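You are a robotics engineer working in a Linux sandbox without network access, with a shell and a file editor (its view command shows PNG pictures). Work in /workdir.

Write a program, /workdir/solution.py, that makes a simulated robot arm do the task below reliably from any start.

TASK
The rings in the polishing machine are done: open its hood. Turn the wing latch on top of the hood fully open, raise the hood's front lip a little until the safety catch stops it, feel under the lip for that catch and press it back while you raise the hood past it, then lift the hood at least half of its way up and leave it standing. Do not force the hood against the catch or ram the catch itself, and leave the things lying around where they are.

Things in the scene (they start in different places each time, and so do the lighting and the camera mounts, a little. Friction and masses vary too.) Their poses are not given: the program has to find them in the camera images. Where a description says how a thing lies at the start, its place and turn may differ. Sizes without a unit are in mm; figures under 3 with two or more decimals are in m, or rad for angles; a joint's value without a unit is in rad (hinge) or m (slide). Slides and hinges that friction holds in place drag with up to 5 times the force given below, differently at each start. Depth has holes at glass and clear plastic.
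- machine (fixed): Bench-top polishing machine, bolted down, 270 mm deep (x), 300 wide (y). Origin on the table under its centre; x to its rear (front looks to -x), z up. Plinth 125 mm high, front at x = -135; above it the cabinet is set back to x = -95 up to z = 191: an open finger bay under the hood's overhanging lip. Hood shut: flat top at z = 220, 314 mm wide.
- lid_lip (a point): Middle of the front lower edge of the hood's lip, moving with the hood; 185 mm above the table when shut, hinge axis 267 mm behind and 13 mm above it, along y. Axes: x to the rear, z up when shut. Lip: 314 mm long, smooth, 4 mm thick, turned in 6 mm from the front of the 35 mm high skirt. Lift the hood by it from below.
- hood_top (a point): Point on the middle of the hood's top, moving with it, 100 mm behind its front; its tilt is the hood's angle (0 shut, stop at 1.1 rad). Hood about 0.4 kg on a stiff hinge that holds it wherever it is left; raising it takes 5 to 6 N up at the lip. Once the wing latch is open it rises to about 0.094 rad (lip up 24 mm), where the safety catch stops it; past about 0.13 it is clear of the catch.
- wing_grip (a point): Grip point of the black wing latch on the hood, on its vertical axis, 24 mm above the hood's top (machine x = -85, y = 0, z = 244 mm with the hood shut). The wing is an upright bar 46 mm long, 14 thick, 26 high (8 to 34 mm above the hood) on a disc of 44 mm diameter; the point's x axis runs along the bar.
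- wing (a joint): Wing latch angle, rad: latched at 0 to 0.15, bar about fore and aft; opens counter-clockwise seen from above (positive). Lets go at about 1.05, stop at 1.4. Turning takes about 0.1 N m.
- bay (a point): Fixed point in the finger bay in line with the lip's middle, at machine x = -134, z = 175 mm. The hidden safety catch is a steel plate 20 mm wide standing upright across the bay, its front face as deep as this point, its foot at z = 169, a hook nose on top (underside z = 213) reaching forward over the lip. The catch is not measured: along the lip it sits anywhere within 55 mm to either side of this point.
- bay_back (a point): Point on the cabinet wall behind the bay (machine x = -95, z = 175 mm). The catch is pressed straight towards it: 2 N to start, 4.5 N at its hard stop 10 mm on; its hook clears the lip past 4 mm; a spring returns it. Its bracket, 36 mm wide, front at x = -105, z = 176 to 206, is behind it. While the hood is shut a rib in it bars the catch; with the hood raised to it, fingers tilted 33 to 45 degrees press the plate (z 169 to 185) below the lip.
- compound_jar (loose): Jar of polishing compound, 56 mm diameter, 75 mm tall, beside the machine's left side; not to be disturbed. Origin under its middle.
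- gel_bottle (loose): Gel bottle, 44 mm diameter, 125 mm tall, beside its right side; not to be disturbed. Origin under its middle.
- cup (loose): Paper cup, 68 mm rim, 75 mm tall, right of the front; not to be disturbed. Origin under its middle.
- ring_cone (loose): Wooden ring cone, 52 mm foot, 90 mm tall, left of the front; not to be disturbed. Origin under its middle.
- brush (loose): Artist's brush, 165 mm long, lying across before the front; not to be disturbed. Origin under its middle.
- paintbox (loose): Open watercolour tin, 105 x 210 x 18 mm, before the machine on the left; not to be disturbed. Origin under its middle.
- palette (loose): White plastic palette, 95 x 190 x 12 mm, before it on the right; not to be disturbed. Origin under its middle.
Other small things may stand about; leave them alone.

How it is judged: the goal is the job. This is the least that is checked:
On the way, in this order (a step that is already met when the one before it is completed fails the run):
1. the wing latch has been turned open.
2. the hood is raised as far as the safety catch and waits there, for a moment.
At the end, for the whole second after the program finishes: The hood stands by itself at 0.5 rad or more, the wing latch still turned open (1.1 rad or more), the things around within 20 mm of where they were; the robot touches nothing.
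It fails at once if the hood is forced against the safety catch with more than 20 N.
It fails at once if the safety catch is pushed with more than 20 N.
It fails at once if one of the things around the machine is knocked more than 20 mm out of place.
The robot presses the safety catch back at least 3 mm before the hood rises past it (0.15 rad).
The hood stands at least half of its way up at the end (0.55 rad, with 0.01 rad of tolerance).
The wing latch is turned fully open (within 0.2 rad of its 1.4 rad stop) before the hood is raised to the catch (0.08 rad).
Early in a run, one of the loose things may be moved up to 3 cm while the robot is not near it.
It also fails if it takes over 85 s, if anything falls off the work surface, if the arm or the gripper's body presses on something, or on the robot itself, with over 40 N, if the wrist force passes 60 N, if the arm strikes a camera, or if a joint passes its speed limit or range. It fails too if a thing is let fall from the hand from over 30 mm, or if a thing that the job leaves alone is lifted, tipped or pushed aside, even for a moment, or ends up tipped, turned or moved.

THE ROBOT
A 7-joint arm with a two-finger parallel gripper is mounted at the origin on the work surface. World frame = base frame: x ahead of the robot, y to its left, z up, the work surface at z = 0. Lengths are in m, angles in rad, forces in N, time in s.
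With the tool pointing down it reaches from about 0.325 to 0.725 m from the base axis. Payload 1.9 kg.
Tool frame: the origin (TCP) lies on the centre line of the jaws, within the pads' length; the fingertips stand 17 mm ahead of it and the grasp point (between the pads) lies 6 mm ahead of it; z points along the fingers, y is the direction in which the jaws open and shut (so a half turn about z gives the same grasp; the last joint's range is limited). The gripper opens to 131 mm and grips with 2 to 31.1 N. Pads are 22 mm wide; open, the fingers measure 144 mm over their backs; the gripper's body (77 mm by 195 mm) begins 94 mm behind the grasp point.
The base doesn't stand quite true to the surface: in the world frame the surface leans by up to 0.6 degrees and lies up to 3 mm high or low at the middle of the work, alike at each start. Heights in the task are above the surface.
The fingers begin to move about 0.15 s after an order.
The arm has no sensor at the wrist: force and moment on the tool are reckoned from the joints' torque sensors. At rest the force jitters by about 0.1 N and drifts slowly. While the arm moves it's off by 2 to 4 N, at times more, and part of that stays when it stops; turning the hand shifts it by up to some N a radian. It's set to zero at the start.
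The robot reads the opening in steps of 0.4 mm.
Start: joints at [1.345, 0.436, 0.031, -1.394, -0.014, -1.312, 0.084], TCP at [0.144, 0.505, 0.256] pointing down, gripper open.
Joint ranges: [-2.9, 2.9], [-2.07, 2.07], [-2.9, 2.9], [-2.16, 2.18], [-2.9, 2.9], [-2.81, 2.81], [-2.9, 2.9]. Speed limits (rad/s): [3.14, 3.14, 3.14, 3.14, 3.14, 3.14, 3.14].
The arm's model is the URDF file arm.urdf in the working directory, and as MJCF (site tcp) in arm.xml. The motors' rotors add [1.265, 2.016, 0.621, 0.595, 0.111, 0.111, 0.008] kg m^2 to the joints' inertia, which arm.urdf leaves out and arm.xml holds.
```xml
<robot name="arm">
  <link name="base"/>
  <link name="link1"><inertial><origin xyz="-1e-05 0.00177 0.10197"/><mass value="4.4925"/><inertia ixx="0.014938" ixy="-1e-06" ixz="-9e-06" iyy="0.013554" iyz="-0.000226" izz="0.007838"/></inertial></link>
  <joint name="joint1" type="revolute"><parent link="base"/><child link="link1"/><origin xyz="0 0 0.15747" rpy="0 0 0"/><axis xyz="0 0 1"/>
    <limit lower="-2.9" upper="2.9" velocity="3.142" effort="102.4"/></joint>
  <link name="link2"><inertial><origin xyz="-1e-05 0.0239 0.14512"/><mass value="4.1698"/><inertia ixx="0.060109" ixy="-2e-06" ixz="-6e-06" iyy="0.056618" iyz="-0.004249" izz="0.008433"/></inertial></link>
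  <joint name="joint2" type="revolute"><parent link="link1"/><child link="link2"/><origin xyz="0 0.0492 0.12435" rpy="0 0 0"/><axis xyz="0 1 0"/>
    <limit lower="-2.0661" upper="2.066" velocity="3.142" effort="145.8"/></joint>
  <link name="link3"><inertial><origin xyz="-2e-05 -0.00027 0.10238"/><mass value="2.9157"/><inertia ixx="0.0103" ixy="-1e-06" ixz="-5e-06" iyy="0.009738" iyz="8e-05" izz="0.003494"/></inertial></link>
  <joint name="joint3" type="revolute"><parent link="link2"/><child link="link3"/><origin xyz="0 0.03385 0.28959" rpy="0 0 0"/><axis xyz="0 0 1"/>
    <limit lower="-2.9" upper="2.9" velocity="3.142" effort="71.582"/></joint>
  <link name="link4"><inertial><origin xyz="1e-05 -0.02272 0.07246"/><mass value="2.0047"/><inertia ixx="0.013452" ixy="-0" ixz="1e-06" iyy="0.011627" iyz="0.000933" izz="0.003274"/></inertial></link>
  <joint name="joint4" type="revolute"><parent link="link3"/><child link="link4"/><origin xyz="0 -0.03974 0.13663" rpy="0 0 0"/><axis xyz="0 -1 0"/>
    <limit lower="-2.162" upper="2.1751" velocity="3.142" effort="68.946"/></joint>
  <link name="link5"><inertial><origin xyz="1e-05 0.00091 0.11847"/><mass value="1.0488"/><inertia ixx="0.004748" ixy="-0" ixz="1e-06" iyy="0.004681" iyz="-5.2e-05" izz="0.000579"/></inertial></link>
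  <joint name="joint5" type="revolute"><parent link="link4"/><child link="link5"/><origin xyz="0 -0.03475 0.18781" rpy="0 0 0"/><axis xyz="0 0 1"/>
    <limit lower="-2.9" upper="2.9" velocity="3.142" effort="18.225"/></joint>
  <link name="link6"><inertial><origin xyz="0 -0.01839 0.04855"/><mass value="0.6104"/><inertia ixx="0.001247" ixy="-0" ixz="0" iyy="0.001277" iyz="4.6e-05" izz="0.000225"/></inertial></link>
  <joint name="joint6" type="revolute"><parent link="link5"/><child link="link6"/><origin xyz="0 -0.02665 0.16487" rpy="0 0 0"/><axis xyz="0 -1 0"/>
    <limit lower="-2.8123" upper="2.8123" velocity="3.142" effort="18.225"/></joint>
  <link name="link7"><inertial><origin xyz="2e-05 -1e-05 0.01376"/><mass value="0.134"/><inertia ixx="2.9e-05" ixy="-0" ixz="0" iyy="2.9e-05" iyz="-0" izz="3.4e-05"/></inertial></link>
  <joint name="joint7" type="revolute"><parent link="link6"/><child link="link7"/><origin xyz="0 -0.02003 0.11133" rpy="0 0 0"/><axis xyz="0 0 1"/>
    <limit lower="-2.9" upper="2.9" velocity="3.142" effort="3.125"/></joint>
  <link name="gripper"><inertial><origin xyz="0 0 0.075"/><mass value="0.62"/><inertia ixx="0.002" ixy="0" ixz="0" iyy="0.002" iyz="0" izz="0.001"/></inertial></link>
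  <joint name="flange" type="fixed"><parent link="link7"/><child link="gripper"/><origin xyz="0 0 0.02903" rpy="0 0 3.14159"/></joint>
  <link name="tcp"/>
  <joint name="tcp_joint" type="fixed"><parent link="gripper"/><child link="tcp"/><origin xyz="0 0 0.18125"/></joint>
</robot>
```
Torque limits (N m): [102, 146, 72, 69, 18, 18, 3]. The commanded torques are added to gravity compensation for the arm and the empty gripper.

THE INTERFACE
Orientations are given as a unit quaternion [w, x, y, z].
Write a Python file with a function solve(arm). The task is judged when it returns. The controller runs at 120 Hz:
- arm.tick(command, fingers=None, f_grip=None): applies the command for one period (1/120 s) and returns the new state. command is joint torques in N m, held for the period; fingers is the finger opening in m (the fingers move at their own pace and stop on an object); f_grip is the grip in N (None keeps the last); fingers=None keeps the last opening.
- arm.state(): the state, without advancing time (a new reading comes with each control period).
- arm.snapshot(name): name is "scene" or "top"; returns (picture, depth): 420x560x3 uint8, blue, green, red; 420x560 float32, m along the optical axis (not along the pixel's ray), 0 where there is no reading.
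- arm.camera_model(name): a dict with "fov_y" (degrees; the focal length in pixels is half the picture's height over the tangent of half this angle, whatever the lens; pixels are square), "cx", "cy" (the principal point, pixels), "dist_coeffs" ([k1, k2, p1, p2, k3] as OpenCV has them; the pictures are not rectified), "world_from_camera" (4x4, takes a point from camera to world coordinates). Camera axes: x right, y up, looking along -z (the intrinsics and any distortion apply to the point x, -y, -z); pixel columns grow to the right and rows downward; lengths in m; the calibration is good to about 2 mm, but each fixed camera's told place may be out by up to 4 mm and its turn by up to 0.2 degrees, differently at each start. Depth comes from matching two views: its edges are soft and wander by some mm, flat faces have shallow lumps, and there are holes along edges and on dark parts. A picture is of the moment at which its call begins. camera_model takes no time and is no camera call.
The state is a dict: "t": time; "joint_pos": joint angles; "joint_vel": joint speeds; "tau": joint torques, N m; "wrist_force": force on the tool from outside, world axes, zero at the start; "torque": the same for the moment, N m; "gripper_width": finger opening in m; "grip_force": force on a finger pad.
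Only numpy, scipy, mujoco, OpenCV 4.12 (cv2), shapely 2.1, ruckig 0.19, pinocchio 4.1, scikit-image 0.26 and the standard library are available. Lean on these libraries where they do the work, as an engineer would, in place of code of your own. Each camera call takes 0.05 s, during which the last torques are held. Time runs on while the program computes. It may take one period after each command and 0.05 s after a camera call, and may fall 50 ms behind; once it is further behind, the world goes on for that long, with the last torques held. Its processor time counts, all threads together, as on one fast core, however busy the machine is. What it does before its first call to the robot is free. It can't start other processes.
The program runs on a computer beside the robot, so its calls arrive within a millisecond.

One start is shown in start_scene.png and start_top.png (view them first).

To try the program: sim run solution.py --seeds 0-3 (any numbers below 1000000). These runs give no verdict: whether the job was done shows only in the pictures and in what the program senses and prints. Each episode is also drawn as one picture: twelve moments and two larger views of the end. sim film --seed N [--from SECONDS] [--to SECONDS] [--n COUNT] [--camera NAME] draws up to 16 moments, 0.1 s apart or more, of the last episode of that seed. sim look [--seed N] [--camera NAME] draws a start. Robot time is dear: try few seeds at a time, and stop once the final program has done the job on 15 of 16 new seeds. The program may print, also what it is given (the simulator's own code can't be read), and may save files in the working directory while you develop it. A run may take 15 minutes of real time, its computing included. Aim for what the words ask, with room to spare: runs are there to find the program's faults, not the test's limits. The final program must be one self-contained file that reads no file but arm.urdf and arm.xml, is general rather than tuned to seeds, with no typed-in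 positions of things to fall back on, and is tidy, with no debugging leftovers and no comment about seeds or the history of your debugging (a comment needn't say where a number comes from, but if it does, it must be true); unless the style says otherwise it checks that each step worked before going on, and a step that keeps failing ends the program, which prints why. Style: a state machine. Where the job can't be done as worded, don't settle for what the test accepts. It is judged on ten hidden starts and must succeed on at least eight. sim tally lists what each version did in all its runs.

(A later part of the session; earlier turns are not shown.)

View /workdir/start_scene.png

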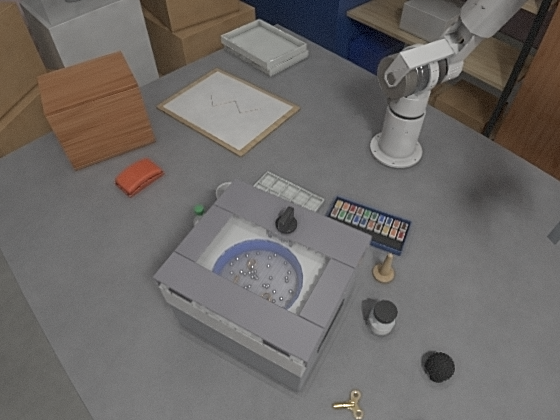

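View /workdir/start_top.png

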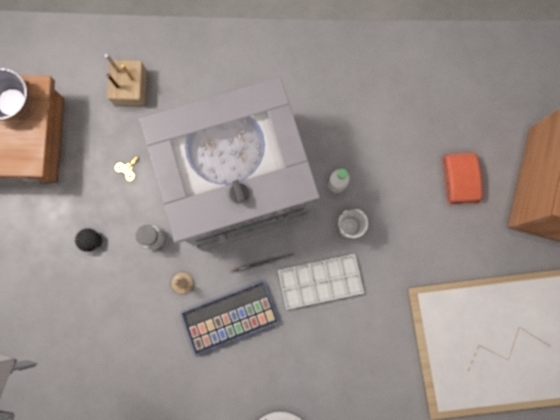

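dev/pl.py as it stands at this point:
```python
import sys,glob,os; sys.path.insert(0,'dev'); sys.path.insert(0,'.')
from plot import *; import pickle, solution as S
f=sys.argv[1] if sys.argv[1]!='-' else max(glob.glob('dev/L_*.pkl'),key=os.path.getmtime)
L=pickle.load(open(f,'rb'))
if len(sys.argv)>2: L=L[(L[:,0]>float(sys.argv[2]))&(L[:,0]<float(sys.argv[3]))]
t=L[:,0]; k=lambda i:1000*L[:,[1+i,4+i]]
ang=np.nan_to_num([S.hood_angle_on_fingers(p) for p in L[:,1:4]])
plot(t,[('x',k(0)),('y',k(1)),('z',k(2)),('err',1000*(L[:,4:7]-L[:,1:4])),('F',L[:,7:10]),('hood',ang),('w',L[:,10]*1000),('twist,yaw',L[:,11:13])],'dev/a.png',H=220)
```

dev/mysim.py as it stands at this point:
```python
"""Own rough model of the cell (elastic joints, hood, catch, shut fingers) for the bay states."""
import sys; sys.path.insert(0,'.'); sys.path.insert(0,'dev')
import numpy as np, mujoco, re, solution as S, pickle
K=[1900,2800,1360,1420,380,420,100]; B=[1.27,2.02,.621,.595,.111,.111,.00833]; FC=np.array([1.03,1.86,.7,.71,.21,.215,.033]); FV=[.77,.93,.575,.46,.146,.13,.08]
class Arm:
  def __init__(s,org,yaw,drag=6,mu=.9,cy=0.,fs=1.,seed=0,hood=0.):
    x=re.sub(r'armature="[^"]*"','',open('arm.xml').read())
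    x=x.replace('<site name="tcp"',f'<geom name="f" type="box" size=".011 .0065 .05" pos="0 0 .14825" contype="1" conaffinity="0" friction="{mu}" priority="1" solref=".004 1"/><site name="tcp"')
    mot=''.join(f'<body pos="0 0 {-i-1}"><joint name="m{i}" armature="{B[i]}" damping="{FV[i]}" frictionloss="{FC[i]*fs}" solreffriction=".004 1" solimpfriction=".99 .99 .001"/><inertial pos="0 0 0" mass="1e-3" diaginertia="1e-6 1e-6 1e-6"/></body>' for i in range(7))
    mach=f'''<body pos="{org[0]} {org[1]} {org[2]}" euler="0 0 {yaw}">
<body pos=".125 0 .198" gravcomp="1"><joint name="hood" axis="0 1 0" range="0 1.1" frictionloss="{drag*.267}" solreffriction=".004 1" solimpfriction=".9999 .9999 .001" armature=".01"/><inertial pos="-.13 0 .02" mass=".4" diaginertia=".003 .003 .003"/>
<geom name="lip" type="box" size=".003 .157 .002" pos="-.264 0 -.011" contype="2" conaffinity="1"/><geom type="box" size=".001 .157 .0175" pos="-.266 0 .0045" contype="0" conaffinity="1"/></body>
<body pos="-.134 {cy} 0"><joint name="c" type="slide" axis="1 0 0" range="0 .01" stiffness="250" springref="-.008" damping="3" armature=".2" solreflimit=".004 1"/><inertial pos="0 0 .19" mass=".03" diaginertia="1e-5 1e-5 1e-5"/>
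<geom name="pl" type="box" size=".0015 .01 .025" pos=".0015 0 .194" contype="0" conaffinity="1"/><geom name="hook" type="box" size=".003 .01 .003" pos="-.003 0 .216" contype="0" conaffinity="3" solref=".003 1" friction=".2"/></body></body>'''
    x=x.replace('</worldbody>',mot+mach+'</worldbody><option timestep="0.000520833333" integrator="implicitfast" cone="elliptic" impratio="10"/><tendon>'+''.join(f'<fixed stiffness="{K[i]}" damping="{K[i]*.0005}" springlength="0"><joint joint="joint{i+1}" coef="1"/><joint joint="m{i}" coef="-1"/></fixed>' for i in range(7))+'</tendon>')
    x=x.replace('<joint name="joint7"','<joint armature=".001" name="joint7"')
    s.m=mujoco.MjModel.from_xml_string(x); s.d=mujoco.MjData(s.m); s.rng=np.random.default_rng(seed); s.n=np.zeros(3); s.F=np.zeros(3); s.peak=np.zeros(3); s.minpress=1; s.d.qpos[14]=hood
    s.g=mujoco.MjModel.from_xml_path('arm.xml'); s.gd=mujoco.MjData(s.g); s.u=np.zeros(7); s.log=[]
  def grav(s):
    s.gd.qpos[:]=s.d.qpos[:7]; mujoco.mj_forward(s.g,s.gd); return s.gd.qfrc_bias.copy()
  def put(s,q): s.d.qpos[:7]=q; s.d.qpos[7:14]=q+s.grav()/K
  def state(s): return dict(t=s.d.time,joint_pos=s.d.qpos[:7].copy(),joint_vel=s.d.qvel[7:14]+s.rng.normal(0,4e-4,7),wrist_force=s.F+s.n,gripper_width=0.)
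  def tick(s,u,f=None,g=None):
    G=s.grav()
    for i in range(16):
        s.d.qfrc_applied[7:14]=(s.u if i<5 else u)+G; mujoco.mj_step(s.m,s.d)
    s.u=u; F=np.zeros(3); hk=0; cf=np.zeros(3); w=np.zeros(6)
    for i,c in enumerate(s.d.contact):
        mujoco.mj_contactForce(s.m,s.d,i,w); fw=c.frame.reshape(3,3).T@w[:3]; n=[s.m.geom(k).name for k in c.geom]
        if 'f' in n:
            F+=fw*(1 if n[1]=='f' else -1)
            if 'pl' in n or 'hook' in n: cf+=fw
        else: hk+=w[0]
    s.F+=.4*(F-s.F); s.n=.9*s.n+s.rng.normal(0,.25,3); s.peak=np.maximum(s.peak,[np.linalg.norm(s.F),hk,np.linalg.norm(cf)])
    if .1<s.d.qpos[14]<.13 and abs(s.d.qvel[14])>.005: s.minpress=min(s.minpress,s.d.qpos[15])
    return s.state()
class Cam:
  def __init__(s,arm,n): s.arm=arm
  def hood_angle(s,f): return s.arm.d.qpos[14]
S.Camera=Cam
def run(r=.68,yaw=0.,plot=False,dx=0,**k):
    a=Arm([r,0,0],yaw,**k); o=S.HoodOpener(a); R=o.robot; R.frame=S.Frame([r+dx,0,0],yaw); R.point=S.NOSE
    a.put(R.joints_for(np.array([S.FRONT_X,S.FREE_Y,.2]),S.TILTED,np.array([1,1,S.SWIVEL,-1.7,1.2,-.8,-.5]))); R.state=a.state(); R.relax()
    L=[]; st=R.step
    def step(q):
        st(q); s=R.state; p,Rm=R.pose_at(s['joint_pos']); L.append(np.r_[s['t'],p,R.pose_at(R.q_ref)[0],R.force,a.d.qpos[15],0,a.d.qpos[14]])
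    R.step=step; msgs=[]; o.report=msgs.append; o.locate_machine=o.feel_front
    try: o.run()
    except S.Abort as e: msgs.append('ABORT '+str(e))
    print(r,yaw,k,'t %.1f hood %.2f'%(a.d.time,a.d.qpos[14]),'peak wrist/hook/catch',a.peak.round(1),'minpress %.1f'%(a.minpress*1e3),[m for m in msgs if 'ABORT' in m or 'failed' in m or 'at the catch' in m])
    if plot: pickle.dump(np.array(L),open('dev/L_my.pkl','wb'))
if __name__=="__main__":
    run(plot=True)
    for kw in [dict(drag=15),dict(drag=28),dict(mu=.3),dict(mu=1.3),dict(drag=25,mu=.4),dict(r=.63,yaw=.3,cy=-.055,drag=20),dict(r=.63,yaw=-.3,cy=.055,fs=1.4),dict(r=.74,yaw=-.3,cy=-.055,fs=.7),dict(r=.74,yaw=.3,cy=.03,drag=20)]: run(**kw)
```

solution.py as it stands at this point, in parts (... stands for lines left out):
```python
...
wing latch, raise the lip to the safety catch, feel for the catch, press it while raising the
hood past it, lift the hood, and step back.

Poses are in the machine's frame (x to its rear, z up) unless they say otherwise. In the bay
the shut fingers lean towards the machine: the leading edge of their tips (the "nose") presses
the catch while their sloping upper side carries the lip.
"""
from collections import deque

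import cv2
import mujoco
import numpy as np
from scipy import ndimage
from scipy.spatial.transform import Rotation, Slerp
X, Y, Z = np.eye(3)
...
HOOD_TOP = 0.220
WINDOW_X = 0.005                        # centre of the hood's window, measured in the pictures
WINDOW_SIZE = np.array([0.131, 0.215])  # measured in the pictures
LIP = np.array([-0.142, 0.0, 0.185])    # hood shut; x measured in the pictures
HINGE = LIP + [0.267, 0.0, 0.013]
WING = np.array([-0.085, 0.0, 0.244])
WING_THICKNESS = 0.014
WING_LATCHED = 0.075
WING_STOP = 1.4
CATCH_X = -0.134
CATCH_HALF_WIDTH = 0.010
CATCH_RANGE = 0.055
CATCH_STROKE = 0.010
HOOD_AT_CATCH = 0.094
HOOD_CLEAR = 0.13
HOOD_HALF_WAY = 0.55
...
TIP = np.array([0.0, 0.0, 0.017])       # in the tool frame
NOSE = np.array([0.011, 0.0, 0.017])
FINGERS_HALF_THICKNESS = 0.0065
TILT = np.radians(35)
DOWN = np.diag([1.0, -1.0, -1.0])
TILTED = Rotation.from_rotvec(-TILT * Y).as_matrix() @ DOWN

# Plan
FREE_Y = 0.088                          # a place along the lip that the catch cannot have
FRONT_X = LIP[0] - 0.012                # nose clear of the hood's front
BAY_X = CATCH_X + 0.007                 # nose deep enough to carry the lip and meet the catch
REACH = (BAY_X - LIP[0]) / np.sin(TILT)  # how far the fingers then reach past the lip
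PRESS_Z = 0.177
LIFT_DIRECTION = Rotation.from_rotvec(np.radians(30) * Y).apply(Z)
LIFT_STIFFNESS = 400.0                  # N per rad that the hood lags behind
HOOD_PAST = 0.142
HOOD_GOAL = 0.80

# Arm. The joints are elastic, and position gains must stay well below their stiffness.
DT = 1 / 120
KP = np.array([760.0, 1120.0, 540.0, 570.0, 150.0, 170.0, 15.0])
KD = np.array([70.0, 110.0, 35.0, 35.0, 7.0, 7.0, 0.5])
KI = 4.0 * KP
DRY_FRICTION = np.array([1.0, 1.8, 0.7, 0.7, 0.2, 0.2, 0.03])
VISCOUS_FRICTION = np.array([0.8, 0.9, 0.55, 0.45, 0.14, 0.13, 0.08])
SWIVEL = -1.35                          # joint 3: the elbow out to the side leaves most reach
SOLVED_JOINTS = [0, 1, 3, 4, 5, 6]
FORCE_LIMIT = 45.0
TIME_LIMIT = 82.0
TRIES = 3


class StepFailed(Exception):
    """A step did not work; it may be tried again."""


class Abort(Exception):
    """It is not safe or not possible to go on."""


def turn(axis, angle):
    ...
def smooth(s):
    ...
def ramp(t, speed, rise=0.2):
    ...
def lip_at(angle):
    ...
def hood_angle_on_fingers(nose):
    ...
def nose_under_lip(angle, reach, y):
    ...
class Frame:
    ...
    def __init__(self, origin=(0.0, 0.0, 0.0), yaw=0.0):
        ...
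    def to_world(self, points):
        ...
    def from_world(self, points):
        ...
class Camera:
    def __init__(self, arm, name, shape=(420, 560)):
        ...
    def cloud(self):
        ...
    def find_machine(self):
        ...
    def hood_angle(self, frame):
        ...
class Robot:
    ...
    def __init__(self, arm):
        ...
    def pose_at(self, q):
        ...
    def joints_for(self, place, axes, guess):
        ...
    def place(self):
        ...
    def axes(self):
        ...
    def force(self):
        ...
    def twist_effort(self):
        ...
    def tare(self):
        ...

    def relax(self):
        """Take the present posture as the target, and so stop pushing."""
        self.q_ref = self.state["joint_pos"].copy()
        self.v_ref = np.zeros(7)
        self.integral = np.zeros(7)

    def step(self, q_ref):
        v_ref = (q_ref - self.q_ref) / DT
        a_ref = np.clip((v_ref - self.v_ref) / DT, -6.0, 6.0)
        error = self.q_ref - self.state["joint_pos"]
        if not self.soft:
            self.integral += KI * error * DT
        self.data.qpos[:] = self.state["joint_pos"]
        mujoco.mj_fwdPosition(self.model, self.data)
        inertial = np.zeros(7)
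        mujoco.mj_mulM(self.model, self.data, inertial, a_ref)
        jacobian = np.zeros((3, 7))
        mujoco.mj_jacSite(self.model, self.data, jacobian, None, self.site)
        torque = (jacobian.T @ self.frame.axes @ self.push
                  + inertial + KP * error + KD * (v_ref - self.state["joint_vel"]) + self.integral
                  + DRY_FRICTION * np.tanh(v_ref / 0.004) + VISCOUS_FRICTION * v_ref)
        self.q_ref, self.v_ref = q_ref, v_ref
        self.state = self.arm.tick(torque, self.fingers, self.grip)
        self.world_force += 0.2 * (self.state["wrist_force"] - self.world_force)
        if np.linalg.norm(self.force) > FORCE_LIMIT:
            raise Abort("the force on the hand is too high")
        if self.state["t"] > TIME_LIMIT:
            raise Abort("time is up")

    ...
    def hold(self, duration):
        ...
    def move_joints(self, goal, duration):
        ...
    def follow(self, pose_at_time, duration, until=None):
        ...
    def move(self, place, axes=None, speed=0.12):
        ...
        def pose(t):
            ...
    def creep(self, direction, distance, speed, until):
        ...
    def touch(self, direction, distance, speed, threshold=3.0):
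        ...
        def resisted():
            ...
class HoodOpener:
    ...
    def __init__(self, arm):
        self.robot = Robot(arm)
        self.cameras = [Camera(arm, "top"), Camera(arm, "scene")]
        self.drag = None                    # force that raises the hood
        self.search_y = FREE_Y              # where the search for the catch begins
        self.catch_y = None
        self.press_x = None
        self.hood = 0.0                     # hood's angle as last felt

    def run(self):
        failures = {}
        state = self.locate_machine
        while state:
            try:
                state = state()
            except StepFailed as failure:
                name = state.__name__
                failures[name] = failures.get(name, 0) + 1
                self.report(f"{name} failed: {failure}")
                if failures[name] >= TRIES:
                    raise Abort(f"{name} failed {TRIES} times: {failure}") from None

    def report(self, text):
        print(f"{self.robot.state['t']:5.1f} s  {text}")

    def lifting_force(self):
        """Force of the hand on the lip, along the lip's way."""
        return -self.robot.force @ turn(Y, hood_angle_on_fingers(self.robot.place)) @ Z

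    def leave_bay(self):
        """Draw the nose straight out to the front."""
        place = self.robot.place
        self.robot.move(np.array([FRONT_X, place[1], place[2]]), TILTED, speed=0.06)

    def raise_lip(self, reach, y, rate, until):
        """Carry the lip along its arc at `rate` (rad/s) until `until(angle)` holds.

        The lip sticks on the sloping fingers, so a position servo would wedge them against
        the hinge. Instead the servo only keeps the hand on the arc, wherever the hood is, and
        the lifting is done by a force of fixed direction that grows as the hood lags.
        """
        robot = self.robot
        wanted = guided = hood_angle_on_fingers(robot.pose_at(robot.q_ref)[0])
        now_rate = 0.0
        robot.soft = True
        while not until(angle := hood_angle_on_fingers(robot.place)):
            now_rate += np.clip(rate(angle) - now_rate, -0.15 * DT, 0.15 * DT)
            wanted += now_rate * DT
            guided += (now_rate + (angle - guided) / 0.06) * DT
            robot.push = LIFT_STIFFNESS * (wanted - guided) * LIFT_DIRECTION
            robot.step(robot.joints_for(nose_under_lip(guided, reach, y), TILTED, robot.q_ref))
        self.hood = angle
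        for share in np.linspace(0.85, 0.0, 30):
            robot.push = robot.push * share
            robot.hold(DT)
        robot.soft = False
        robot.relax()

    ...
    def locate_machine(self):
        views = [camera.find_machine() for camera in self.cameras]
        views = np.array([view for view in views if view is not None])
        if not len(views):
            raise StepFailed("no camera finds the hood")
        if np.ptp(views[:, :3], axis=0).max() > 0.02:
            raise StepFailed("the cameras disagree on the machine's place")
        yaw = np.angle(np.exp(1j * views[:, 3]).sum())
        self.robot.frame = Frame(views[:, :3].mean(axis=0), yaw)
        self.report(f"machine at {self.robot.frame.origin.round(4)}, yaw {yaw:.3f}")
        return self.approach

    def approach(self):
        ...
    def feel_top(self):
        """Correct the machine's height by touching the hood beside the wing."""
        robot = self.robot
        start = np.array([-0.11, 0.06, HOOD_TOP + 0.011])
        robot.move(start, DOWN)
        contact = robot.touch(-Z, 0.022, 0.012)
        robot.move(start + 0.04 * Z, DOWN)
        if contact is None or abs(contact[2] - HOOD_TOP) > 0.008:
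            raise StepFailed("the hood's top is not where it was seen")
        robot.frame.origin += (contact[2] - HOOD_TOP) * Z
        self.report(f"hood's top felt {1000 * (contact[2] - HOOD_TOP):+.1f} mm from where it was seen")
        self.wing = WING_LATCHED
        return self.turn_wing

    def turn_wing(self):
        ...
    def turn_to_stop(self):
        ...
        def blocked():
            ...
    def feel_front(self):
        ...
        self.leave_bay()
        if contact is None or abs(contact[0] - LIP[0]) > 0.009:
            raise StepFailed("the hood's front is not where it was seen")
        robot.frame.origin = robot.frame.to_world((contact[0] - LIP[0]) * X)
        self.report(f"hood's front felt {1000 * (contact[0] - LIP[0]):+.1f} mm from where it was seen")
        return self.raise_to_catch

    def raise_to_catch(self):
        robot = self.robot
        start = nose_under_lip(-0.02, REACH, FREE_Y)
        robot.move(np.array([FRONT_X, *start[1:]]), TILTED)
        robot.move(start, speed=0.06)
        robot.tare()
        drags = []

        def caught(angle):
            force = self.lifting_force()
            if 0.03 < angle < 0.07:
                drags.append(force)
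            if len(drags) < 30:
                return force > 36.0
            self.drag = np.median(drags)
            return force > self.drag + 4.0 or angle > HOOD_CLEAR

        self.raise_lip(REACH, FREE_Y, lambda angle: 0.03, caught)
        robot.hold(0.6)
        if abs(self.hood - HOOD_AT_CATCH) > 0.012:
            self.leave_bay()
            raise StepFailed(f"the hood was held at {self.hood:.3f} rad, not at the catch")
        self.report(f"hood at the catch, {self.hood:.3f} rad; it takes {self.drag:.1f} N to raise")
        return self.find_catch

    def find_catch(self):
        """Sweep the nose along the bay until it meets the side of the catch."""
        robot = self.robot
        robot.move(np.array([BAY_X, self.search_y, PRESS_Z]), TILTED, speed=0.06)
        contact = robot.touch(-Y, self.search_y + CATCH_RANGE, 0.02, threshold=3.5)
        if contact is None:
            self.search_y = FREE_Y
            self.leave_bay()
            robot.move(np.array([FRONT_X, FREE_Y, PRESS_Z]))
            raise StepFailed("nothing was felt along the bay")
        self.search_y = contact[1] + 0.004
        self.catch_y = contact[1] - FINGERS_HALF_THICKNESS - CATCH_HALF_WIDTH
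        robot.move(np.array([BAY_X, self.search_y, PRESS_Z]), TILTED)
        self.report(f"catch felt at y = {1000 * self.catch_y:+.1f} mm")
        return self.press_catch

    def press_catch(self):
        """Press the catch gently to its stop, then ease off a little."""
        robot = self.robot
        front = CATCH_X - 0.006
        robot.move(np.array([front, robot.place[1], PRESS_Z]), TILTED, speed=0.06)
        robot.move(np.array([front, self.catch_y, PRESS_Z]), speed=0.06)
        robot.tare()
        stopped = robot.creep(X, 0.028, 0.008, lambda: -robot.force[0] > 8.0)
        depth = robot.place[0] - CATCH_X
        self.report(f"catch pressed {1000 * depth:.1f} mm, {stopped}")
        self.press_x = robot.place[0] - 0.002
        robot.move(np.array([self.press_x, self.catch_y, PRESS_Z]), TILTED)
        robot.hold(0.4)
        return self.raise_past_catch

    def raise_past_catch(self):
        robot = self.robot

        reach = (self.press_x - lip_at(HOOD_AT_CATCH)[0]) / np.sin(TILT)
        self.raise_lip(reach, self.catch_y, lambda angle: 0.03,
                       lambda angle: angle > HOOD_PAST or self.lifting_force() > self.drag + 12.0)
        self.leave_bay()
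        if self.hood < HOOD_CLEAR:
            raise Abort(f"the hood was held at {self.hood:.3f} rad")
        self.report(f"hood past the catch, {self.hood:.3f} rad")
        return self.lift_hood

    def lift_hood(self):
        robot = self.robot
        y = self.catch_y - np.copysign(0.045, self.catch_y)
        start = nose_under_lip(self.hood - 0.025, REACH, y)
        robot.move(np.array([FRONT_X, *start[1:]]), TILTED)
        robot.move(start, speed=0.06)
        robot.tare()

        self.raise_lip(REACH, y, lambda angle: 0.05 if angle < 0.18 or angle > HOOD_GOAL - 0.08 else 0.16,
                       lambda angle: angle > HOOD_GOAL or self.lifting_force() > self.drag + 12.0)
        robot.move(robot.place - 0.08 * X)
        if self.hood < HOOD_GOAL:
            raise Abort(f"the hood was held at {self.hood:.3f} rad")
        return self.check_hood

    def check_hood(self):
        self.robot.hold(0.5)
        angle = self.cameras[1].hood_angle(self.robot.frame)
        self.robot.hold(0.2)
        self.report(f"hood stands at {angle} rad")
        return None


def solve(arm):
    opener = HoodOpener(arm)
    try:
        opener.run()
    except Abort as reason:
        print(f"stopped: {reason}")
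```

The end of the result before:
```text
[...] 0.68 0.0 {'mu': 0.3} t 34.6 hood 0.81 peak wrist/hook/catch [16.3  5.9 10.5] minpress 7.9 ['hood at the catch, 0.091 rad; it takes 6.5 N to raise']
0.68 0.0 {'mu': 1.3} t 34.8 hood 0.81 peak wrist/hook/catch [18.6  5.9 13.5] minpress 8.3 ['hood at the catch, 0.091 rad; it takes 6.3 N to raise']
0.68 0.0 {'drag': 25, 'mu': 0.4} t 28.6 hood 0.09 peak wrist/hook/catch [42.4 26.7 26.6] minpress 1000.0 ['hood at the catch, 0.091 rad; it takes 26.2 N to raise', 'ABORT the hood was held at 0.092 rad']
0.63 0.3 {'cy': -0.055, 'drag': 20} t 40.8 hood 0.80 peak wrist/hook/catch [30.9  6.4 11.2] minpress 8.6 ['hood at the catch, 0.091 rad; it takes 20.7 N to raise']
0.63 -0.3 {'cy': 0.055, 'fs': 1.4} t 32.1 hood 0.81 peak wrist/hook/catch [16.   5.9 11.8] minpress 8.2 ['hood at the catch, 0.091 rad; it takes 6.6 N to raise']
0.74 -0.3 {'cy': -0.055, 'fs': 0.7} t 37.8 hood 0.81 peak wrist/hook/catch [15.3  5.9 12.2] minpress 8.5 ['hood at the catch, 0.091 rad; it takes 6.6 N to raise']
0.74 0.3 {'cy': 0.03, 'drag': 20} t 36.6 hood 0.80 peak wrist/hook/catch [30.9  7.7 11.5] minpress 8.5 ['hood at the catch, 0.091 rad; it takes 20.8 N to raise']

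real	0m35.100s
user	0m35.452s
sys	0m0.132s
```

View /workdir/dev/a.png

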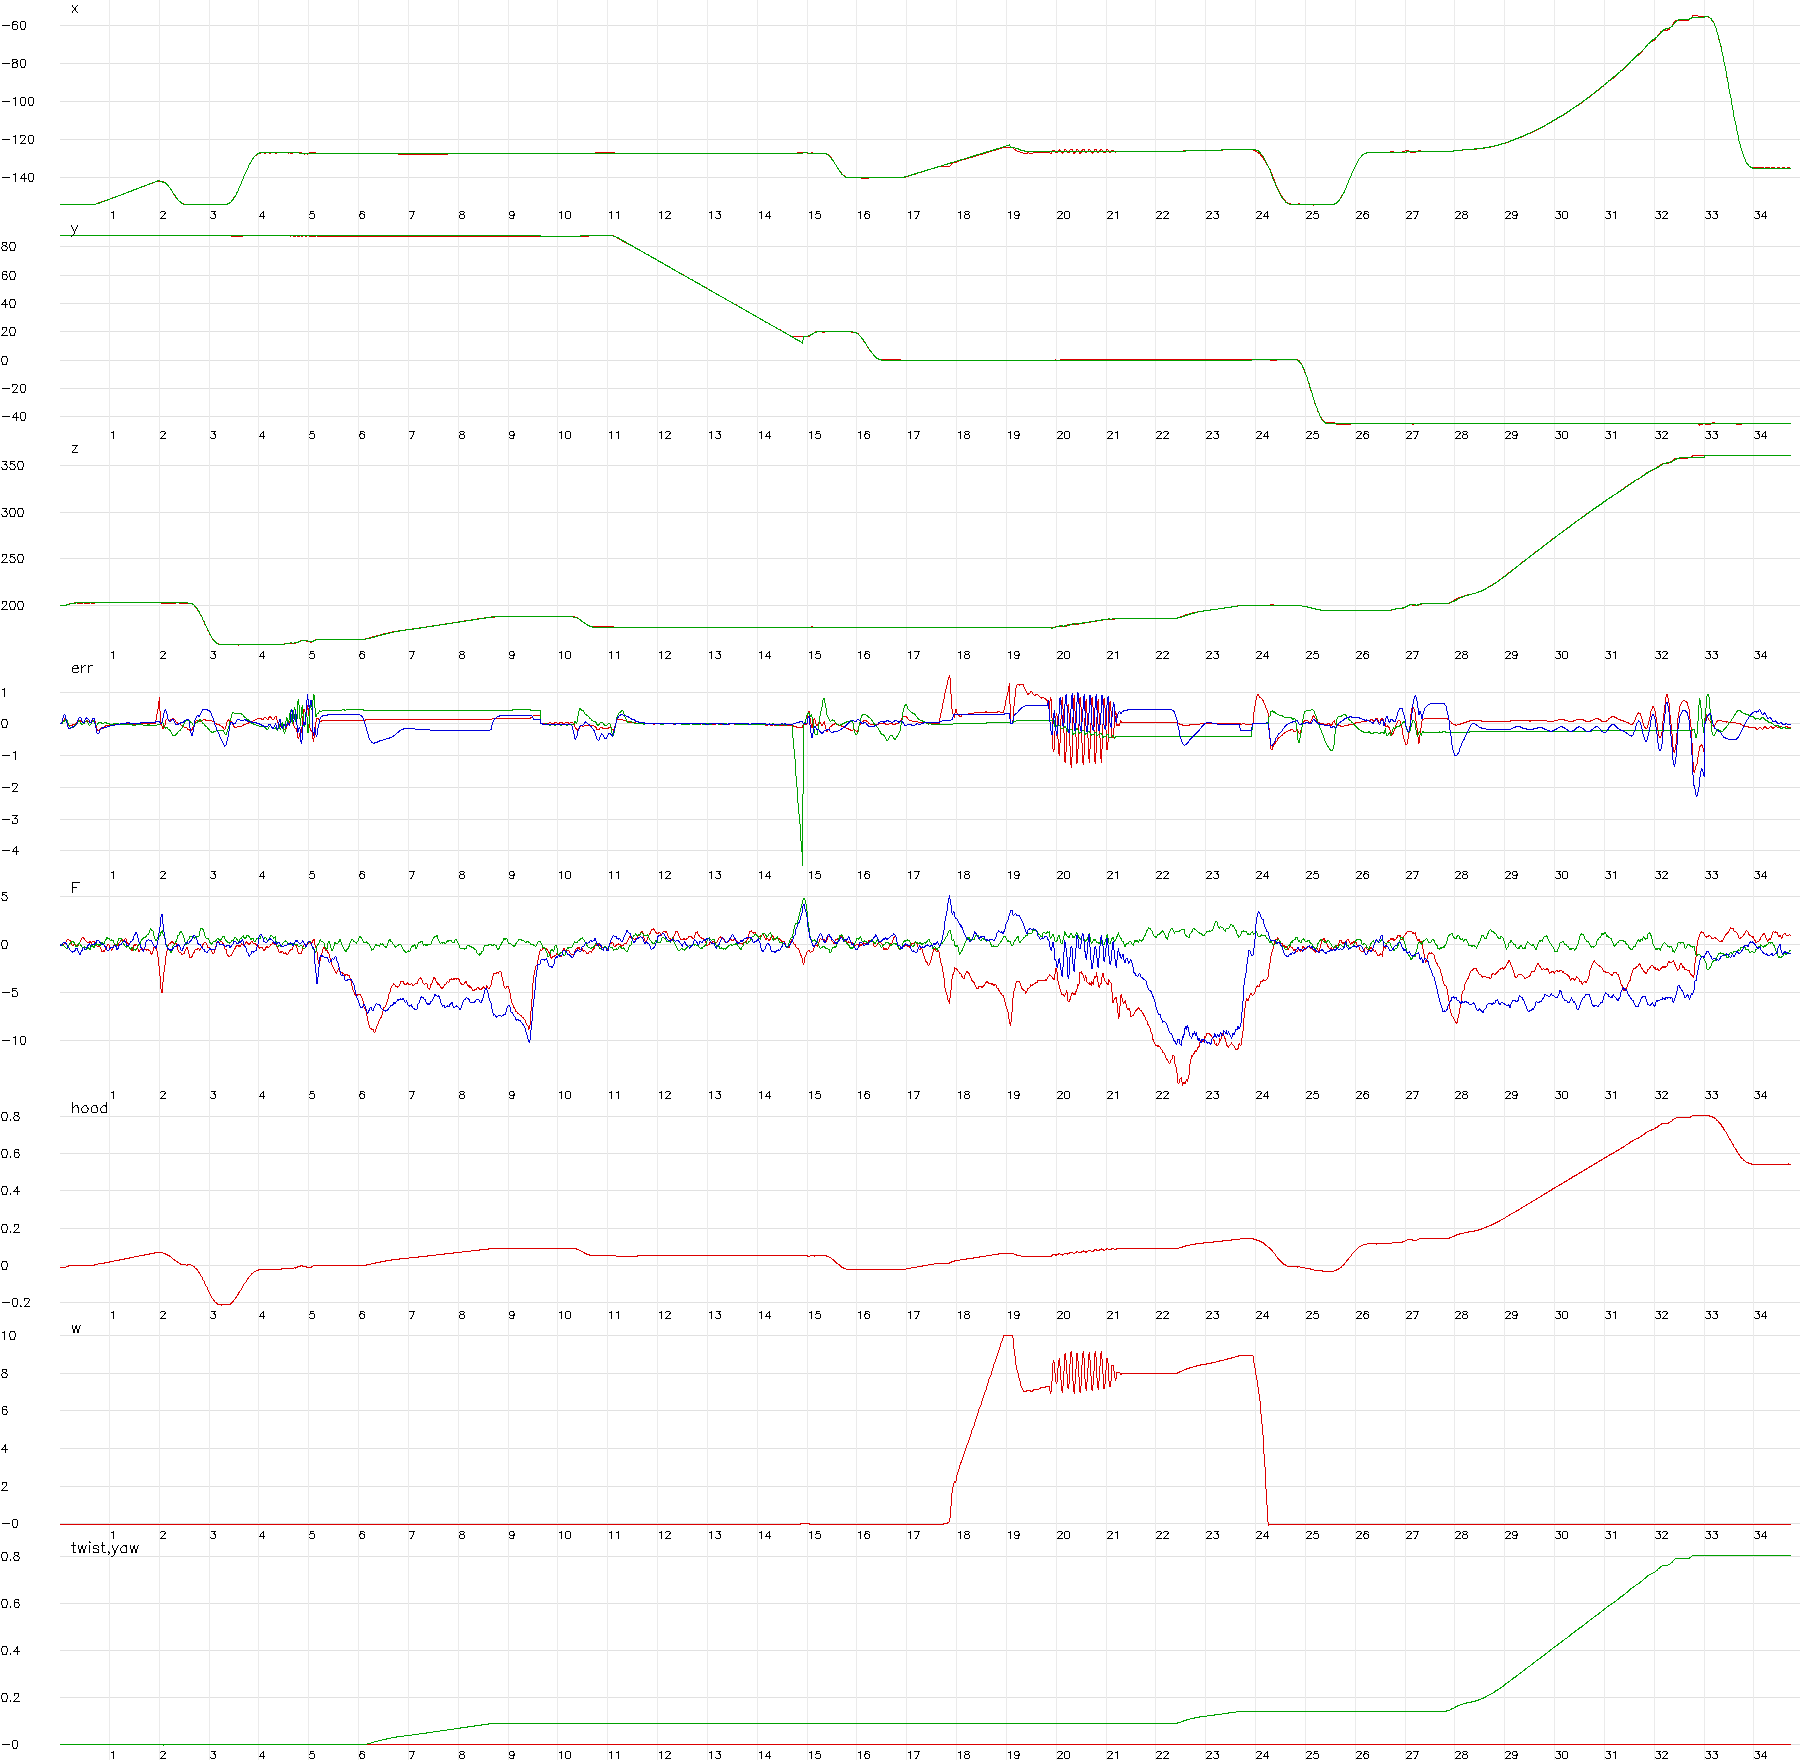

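```bash
cd /workdir; cat > dev/ed.py <<'E'
s=open('/workdir/solution.py').read()
def rep(a,b):
    global s
    assert s.count(a)==1,a
    s=s.replace(a,b)
def between(a,b,new):
    global s
    i=s.index(a); j=s.index(b,i); s=s[:i]+new+s[j:]
def save(): open('/workdir/solution.py','w').write(s)
E
python3 - <<'E'
exec(open('/workdir/dev/ed.py').read())
rep('''    def step(self, q_ref):
        v_ref = (q_ref - self.q_ref) / DT
''','''    def step(self, q_ref, v_ref=None):
        """One control period, heading for q_ref."""
        if v_ref is None:
            v_ref = (q_ref - self.q_ref) / DT
''')
rep('''            robot.step(robot.joints_for(nose_under_lip(guided, reach, y), TILTED, robot.q_ref))
''','''            here = robot.joints_for(nose_under_lip(guided, reach, y), TILTED, robot.q_ref)
            ahead = robot.joints_for(nose_under_lip(guided + 0.01, reach, y), TILTED, here)
            robot.step(here, (ahead - here) / 0.01 * now_rate)
''')
rep('np.radians(30)','np.radians(36)')
rep('''        self.drag = None ''','''        self.wing = WING_LATCHED            # wing's angle as last felt
        self.drag = None ''')
rep('''        self.wing = WING_LATCHED
        return''','''        return''')
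rep('''        self.hood = 0.0                     # hood's angle as last felt
''','''        self.hood = 0.0                     # hood's angle as last felt
''')
between('    def run(self):','    def report','''    def run(self):
        failures = Counter()
        state = self.locate_machine
        while state:
            try:
                state = state()
            except StepFailed as failure:
                name = state.__name__
                failures[name] += 1
                self.report(f"{name} failed: {failure}")
                if failures[name] >= TRIES:
                    raise Abort(f"{name} failed {TRIES} times: {failure}") from None
                state = failure.resume or state

''')
rep('import deque','import Counter, deque')
rep('''    """A step did not work; it may be tried again."""
''','''    """A step did not work; it may be tried again, from the state `resume` if one is given."""

    def __init__(self, reason, resume=None):
        super().__init__(reason)
        self.resume = resume
''')
between('    def raise_to_catch','def solve','''    def raise_to_catch(self):
        """Raise the lip, beside the catch, until the force rises above the hinge's drag."""
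        robot = self.robot
        self.go_under_lip(FREE_Y)
        drags = []

        def caught(angle):
            force = self.lifting_force()
            if 0.03 < angle < 0.075:
                drags.append(force)
            if len(drags) > 60:
                self.drag = np.median(drags)
            if self.drag is None:
                return force > 36.0 or angle > HOOD_CLEAR
            return force > self.drag + 4.0 or angle > HOOD_CLEAR

        self.raise_lip(REACH, FREE_Y, lambda angle: 0.03, caught)
        robot.hold(0.8)
        if self.drag is None or abs(self.hood - HOOD_AT_CATCH) > 0.012:
            self.leave_bay()
            raise StepFailed(f"the hood came to {self.hood:.3f} rad, which is not the catch")
        self.report(f"hood at the catch, {self.hood:.3f} rad; it takes {self.drag:.1f} N to raise")
        return self.find_catch

    def find_catch(self):
        """Sweep the nose along the bay until it meets the side of the catch."""
        robot = self.robot
        start = np.array([BAY_X, self.search_y, PRESS_Z])
        if robot.place[0] < LIP[0]:
            robot.move(np.array([FRONT_X, *start[1:]]), TILTED)
        robot.move(start, TILTED, speed=0.06)
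        contact = robot.touch(-Y, self.search_y + CATCH_RANGE, 0.02, threshold=3.5)
        if contact is None:
            self.search_y = FREE_Y
            self.leave_bay()
            raise StepFailed("nothing was felt along the bay")
        self.search_y = contact[1] + 0.005
        self.catch_y = contact[1] - FINGERS_HALF_THICKNESS - CATCH_HALF_WIDTH
        robot.move(np.array([BAY_X, self.search_y, PRESS_Z]), TILTED)
        self.leave_bay()
        self.report(f"catch felt at y = {1000 * self.catch_y:+.1f} mm")
        return self.press_catch

    def press_catch(self):
        """Press the catch gently to its stop, then ease off a little."""
        robot = self.robot
        robot.move(np.array([FRONT_X, self.catch_y, PRESS_Z]), TILTED)
        robot.move(np.array([CATCH_X - 0.005, self.catch_y, PRESS_Z]), speed=0.06)
        robot.tare()

        def at_stop():
            deep = robot.place[0] - CATCH_X > CATCH_STROKE - 0.003
            return -robot.force[0] > (7.5 if deep else 11.0)

        stopped = robot.creep(X, CATCH_STROKE + 0.012, 0.006, at_stop)
        depth = robot.place[0] - CATCH_X
        if not stopped:
            self.leave_bay()
            raise StepFailed("the catch is not where it was felt", self.find_catch)
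        if depth < CATCH_STROKE - 0.003:
            self.leave_bay()
            raise StepFailed(f"the catch gave only {1000 * depth:.1f} mm")
        self.report(f"catch pressed {1000 * depth:.1f} mm")
        self.press_x = robot.place[0] - 0.002
        robot.move(np.array([self.press_x, self.catch_y, PRESS_Z]), TILTED)
        robot.hold(0.5)
        return self.raise_past_catch

    def raise_past_catch(self):
        """Slide up the pressed catch, so that the fingers take the lip past its hook."""
        robot = self.robot
        reach = (self.press_x - lip_at(HOOD_AT_CATCH)[0]) / np.sin(TILT)

        def done(angle):
            slipped = robot.place[0] < self.press_x - 0.003
            return angle > HOOD_PAST or slipped or self.lifting_force() > self.drag + 12.0

        self.raise_lip(reach, self.catch_y, lambda angle: 0.03, done)
        self.leave_bay()
        if self.hood < HOOD_CLEAR:
            raise StepFailed(f"the hood only came to {self.hood:.3f} rad", self.press_catch)
        self.report(f"hood past the catch, {self.hood:.3f} rad")
        return self.lift_hood

    def lift_hood(self):
        """Lift the hood by its lip, to one side of the catch, and step back."""
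        robot = self.robot
        y = self.catch_y - np.copysign(0.045, self.catch_y)
        self.go_under_lip(y)
        self.raise_lip(REACH, y,
                       lambda angle: 0.16 if 0.18 < angle < HOOD_GOAL - 0.08 else 0.05,
                       lambda angle: angle > HOOD_GOAL or self.lifting_force() > self.drag + 12.0)
        robot.move(robot.place - 0.06 * X)
        if self.hood < HOOD_HALF_WAY + 0.1:
            raise StepFailed(f"the hood was held at {self.hood:.3f} rad")
        return self.check_hood

    def check_hood(self):
        robot = self.robot
        robot.hold(0.5)
        angle = self.scene_camera.hood_angle(robot.frame)
        robot.hold(0.2)
        if angle is None:
            raise StepFailed("the camera does not find the hood")
        if angle < HOOD_HALF_WAY + 0.05:
            self.hood = angle
            raise StepFailed(f"the hood is seen at only {angle:.2f} rad", self.lift_hood)
        self.report(f"done: the hood is seen standing at {angle:.2f} rad")
        return None


''')
rep('''    def leave_bay(self):''','''    def go_under_lip(self, y):
        """Bring the fingers in from the front to just below the lip."""
        angle = self.hood - 0.02
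        place = nose_under_lip(angle, REACH, y)
        self.robot.move(place + (FRONT_X - BAY_X) * X, TILTED)
        self.robot.move(place, speed=0.06)
        self.robot.tare()

    def leave_bay(self):''')
rep('''        self.cameras = [Camera(arm, "top"), Camera(arm, "scene")]
''','''        self.top_camera = Camera(arm, "top")
        self.scene_camera = Camera(arm, "scene")
''')
rep('for camera in self.cameras]','for camera in (self.top_camera, self.scene_camera)]')
rep('''        self.robot = Robot(arm)
        self.top_camera = Camera(arm, "top")
        self.scene_camera = Camera(arm, "scene")
''','''        self.top_camera = Camera(arm, "top")
        self.scene_camera = Camera(arm, "scene")
        self.robot = Robot(arm)
''')
save()
E
sed -i 's/def step(q):/def step(*q):/; s/st(q); s=R/st(*q); s=R/' dev/mysim.py; sed -i 's/def _s(self,q)/def _s(self,*q)/; s/_step(self,q)/_step(self,*q)/' dev/wrap.txt
time python3 dev/mysim.py; python3 dev/pl.py dev/L_my.pkl
```

View /workdir/dev/a.png

```text
0.68 0.0 {} t 35.9 hood 0.80 peak wrist/hook/catch [16.2  5.9 10.6] minpress 8.2 ['hood at the catch, 0.091 rad; it takes 6.5 N to raise']
0.68 0.0 {'drag': 15} t 38.1 hood 0.80 peak wrist/hook/catch [26.7  7.8 11.5] minpress 8.2 ['hood at the catch, 0.091 rad; it takes 15.9 N to raise']
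0.68 0.0 {'drag': 28} t 41.5 hood 0.80 peak wrist/hook/catch [42.2  7.6 11.2] minpress 8.2 ['hood at the catch, 0.091 rad; it takes 29.4 N to raise']
0.68 0.0 {'mu': 0.3} t 35.9 hood 0.80 peak wrist/hook/catch [16.4  5.9  9.6] minpress 7.7 ['hood at the catch, 0.090 rad; it takes 6.7 N to raise']
0.68 0.0 {'mu': 1.3} t 36.0 hood 0.80 peak wrist/hook/catch [17.6  5.9 11. ] minpress 8.4 ['hood at the catch, 0.091 rad; it takes 6.5 N to raise']
0.68 0.0 {'drag': 25, 'mu': 0.4} t 40.7 hood 0.80 peak wrist/hook/catch [37.8  7.4  9.5] minpress 7.7 ['hood at the catch, 0.091 rad; it takes 26.5 N to raise']
0.63 0.3 {'cy': -0.055, 'drag': 20} t 42.3 hood 0.80 peak wrist/hook/catch [32.7  7.3 11.1] minpress 8.2 ['hood at the catch, 0.091 rad; it takes 21.3 N to raise']
0.63 -0.3 {'cy': 0.055, 'fs': 1.4} t 33.5 hood 0.80 peak wrist/hook/catch [18.9  5.9  9.4] minpress 8.1 ['hood at the catch, 0.090 rad; it takes 6.5 N to raise']
0.74 -0.3 {'cy': -0.055, 'fs': 0.7} t 38.7 hood 0.80 peak wrist/hook/catch [15.9  5.9 11.6] minpress 8.4 ['hood at the catch, 0.090 rad; it takes 6.6 N to raise']
0.74 0.3 {'cy': 0.03, 'drag': 20} t 37.8 hood 0.80 peak wrist/hook/catch [31.7  7.  10.8] minpress 8.3 ['hood at the catch, 0.091 rad; it takes 21.2 N to raise']

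real	0m50.360s
user	0m50.714s
sys	0m0.160s
```

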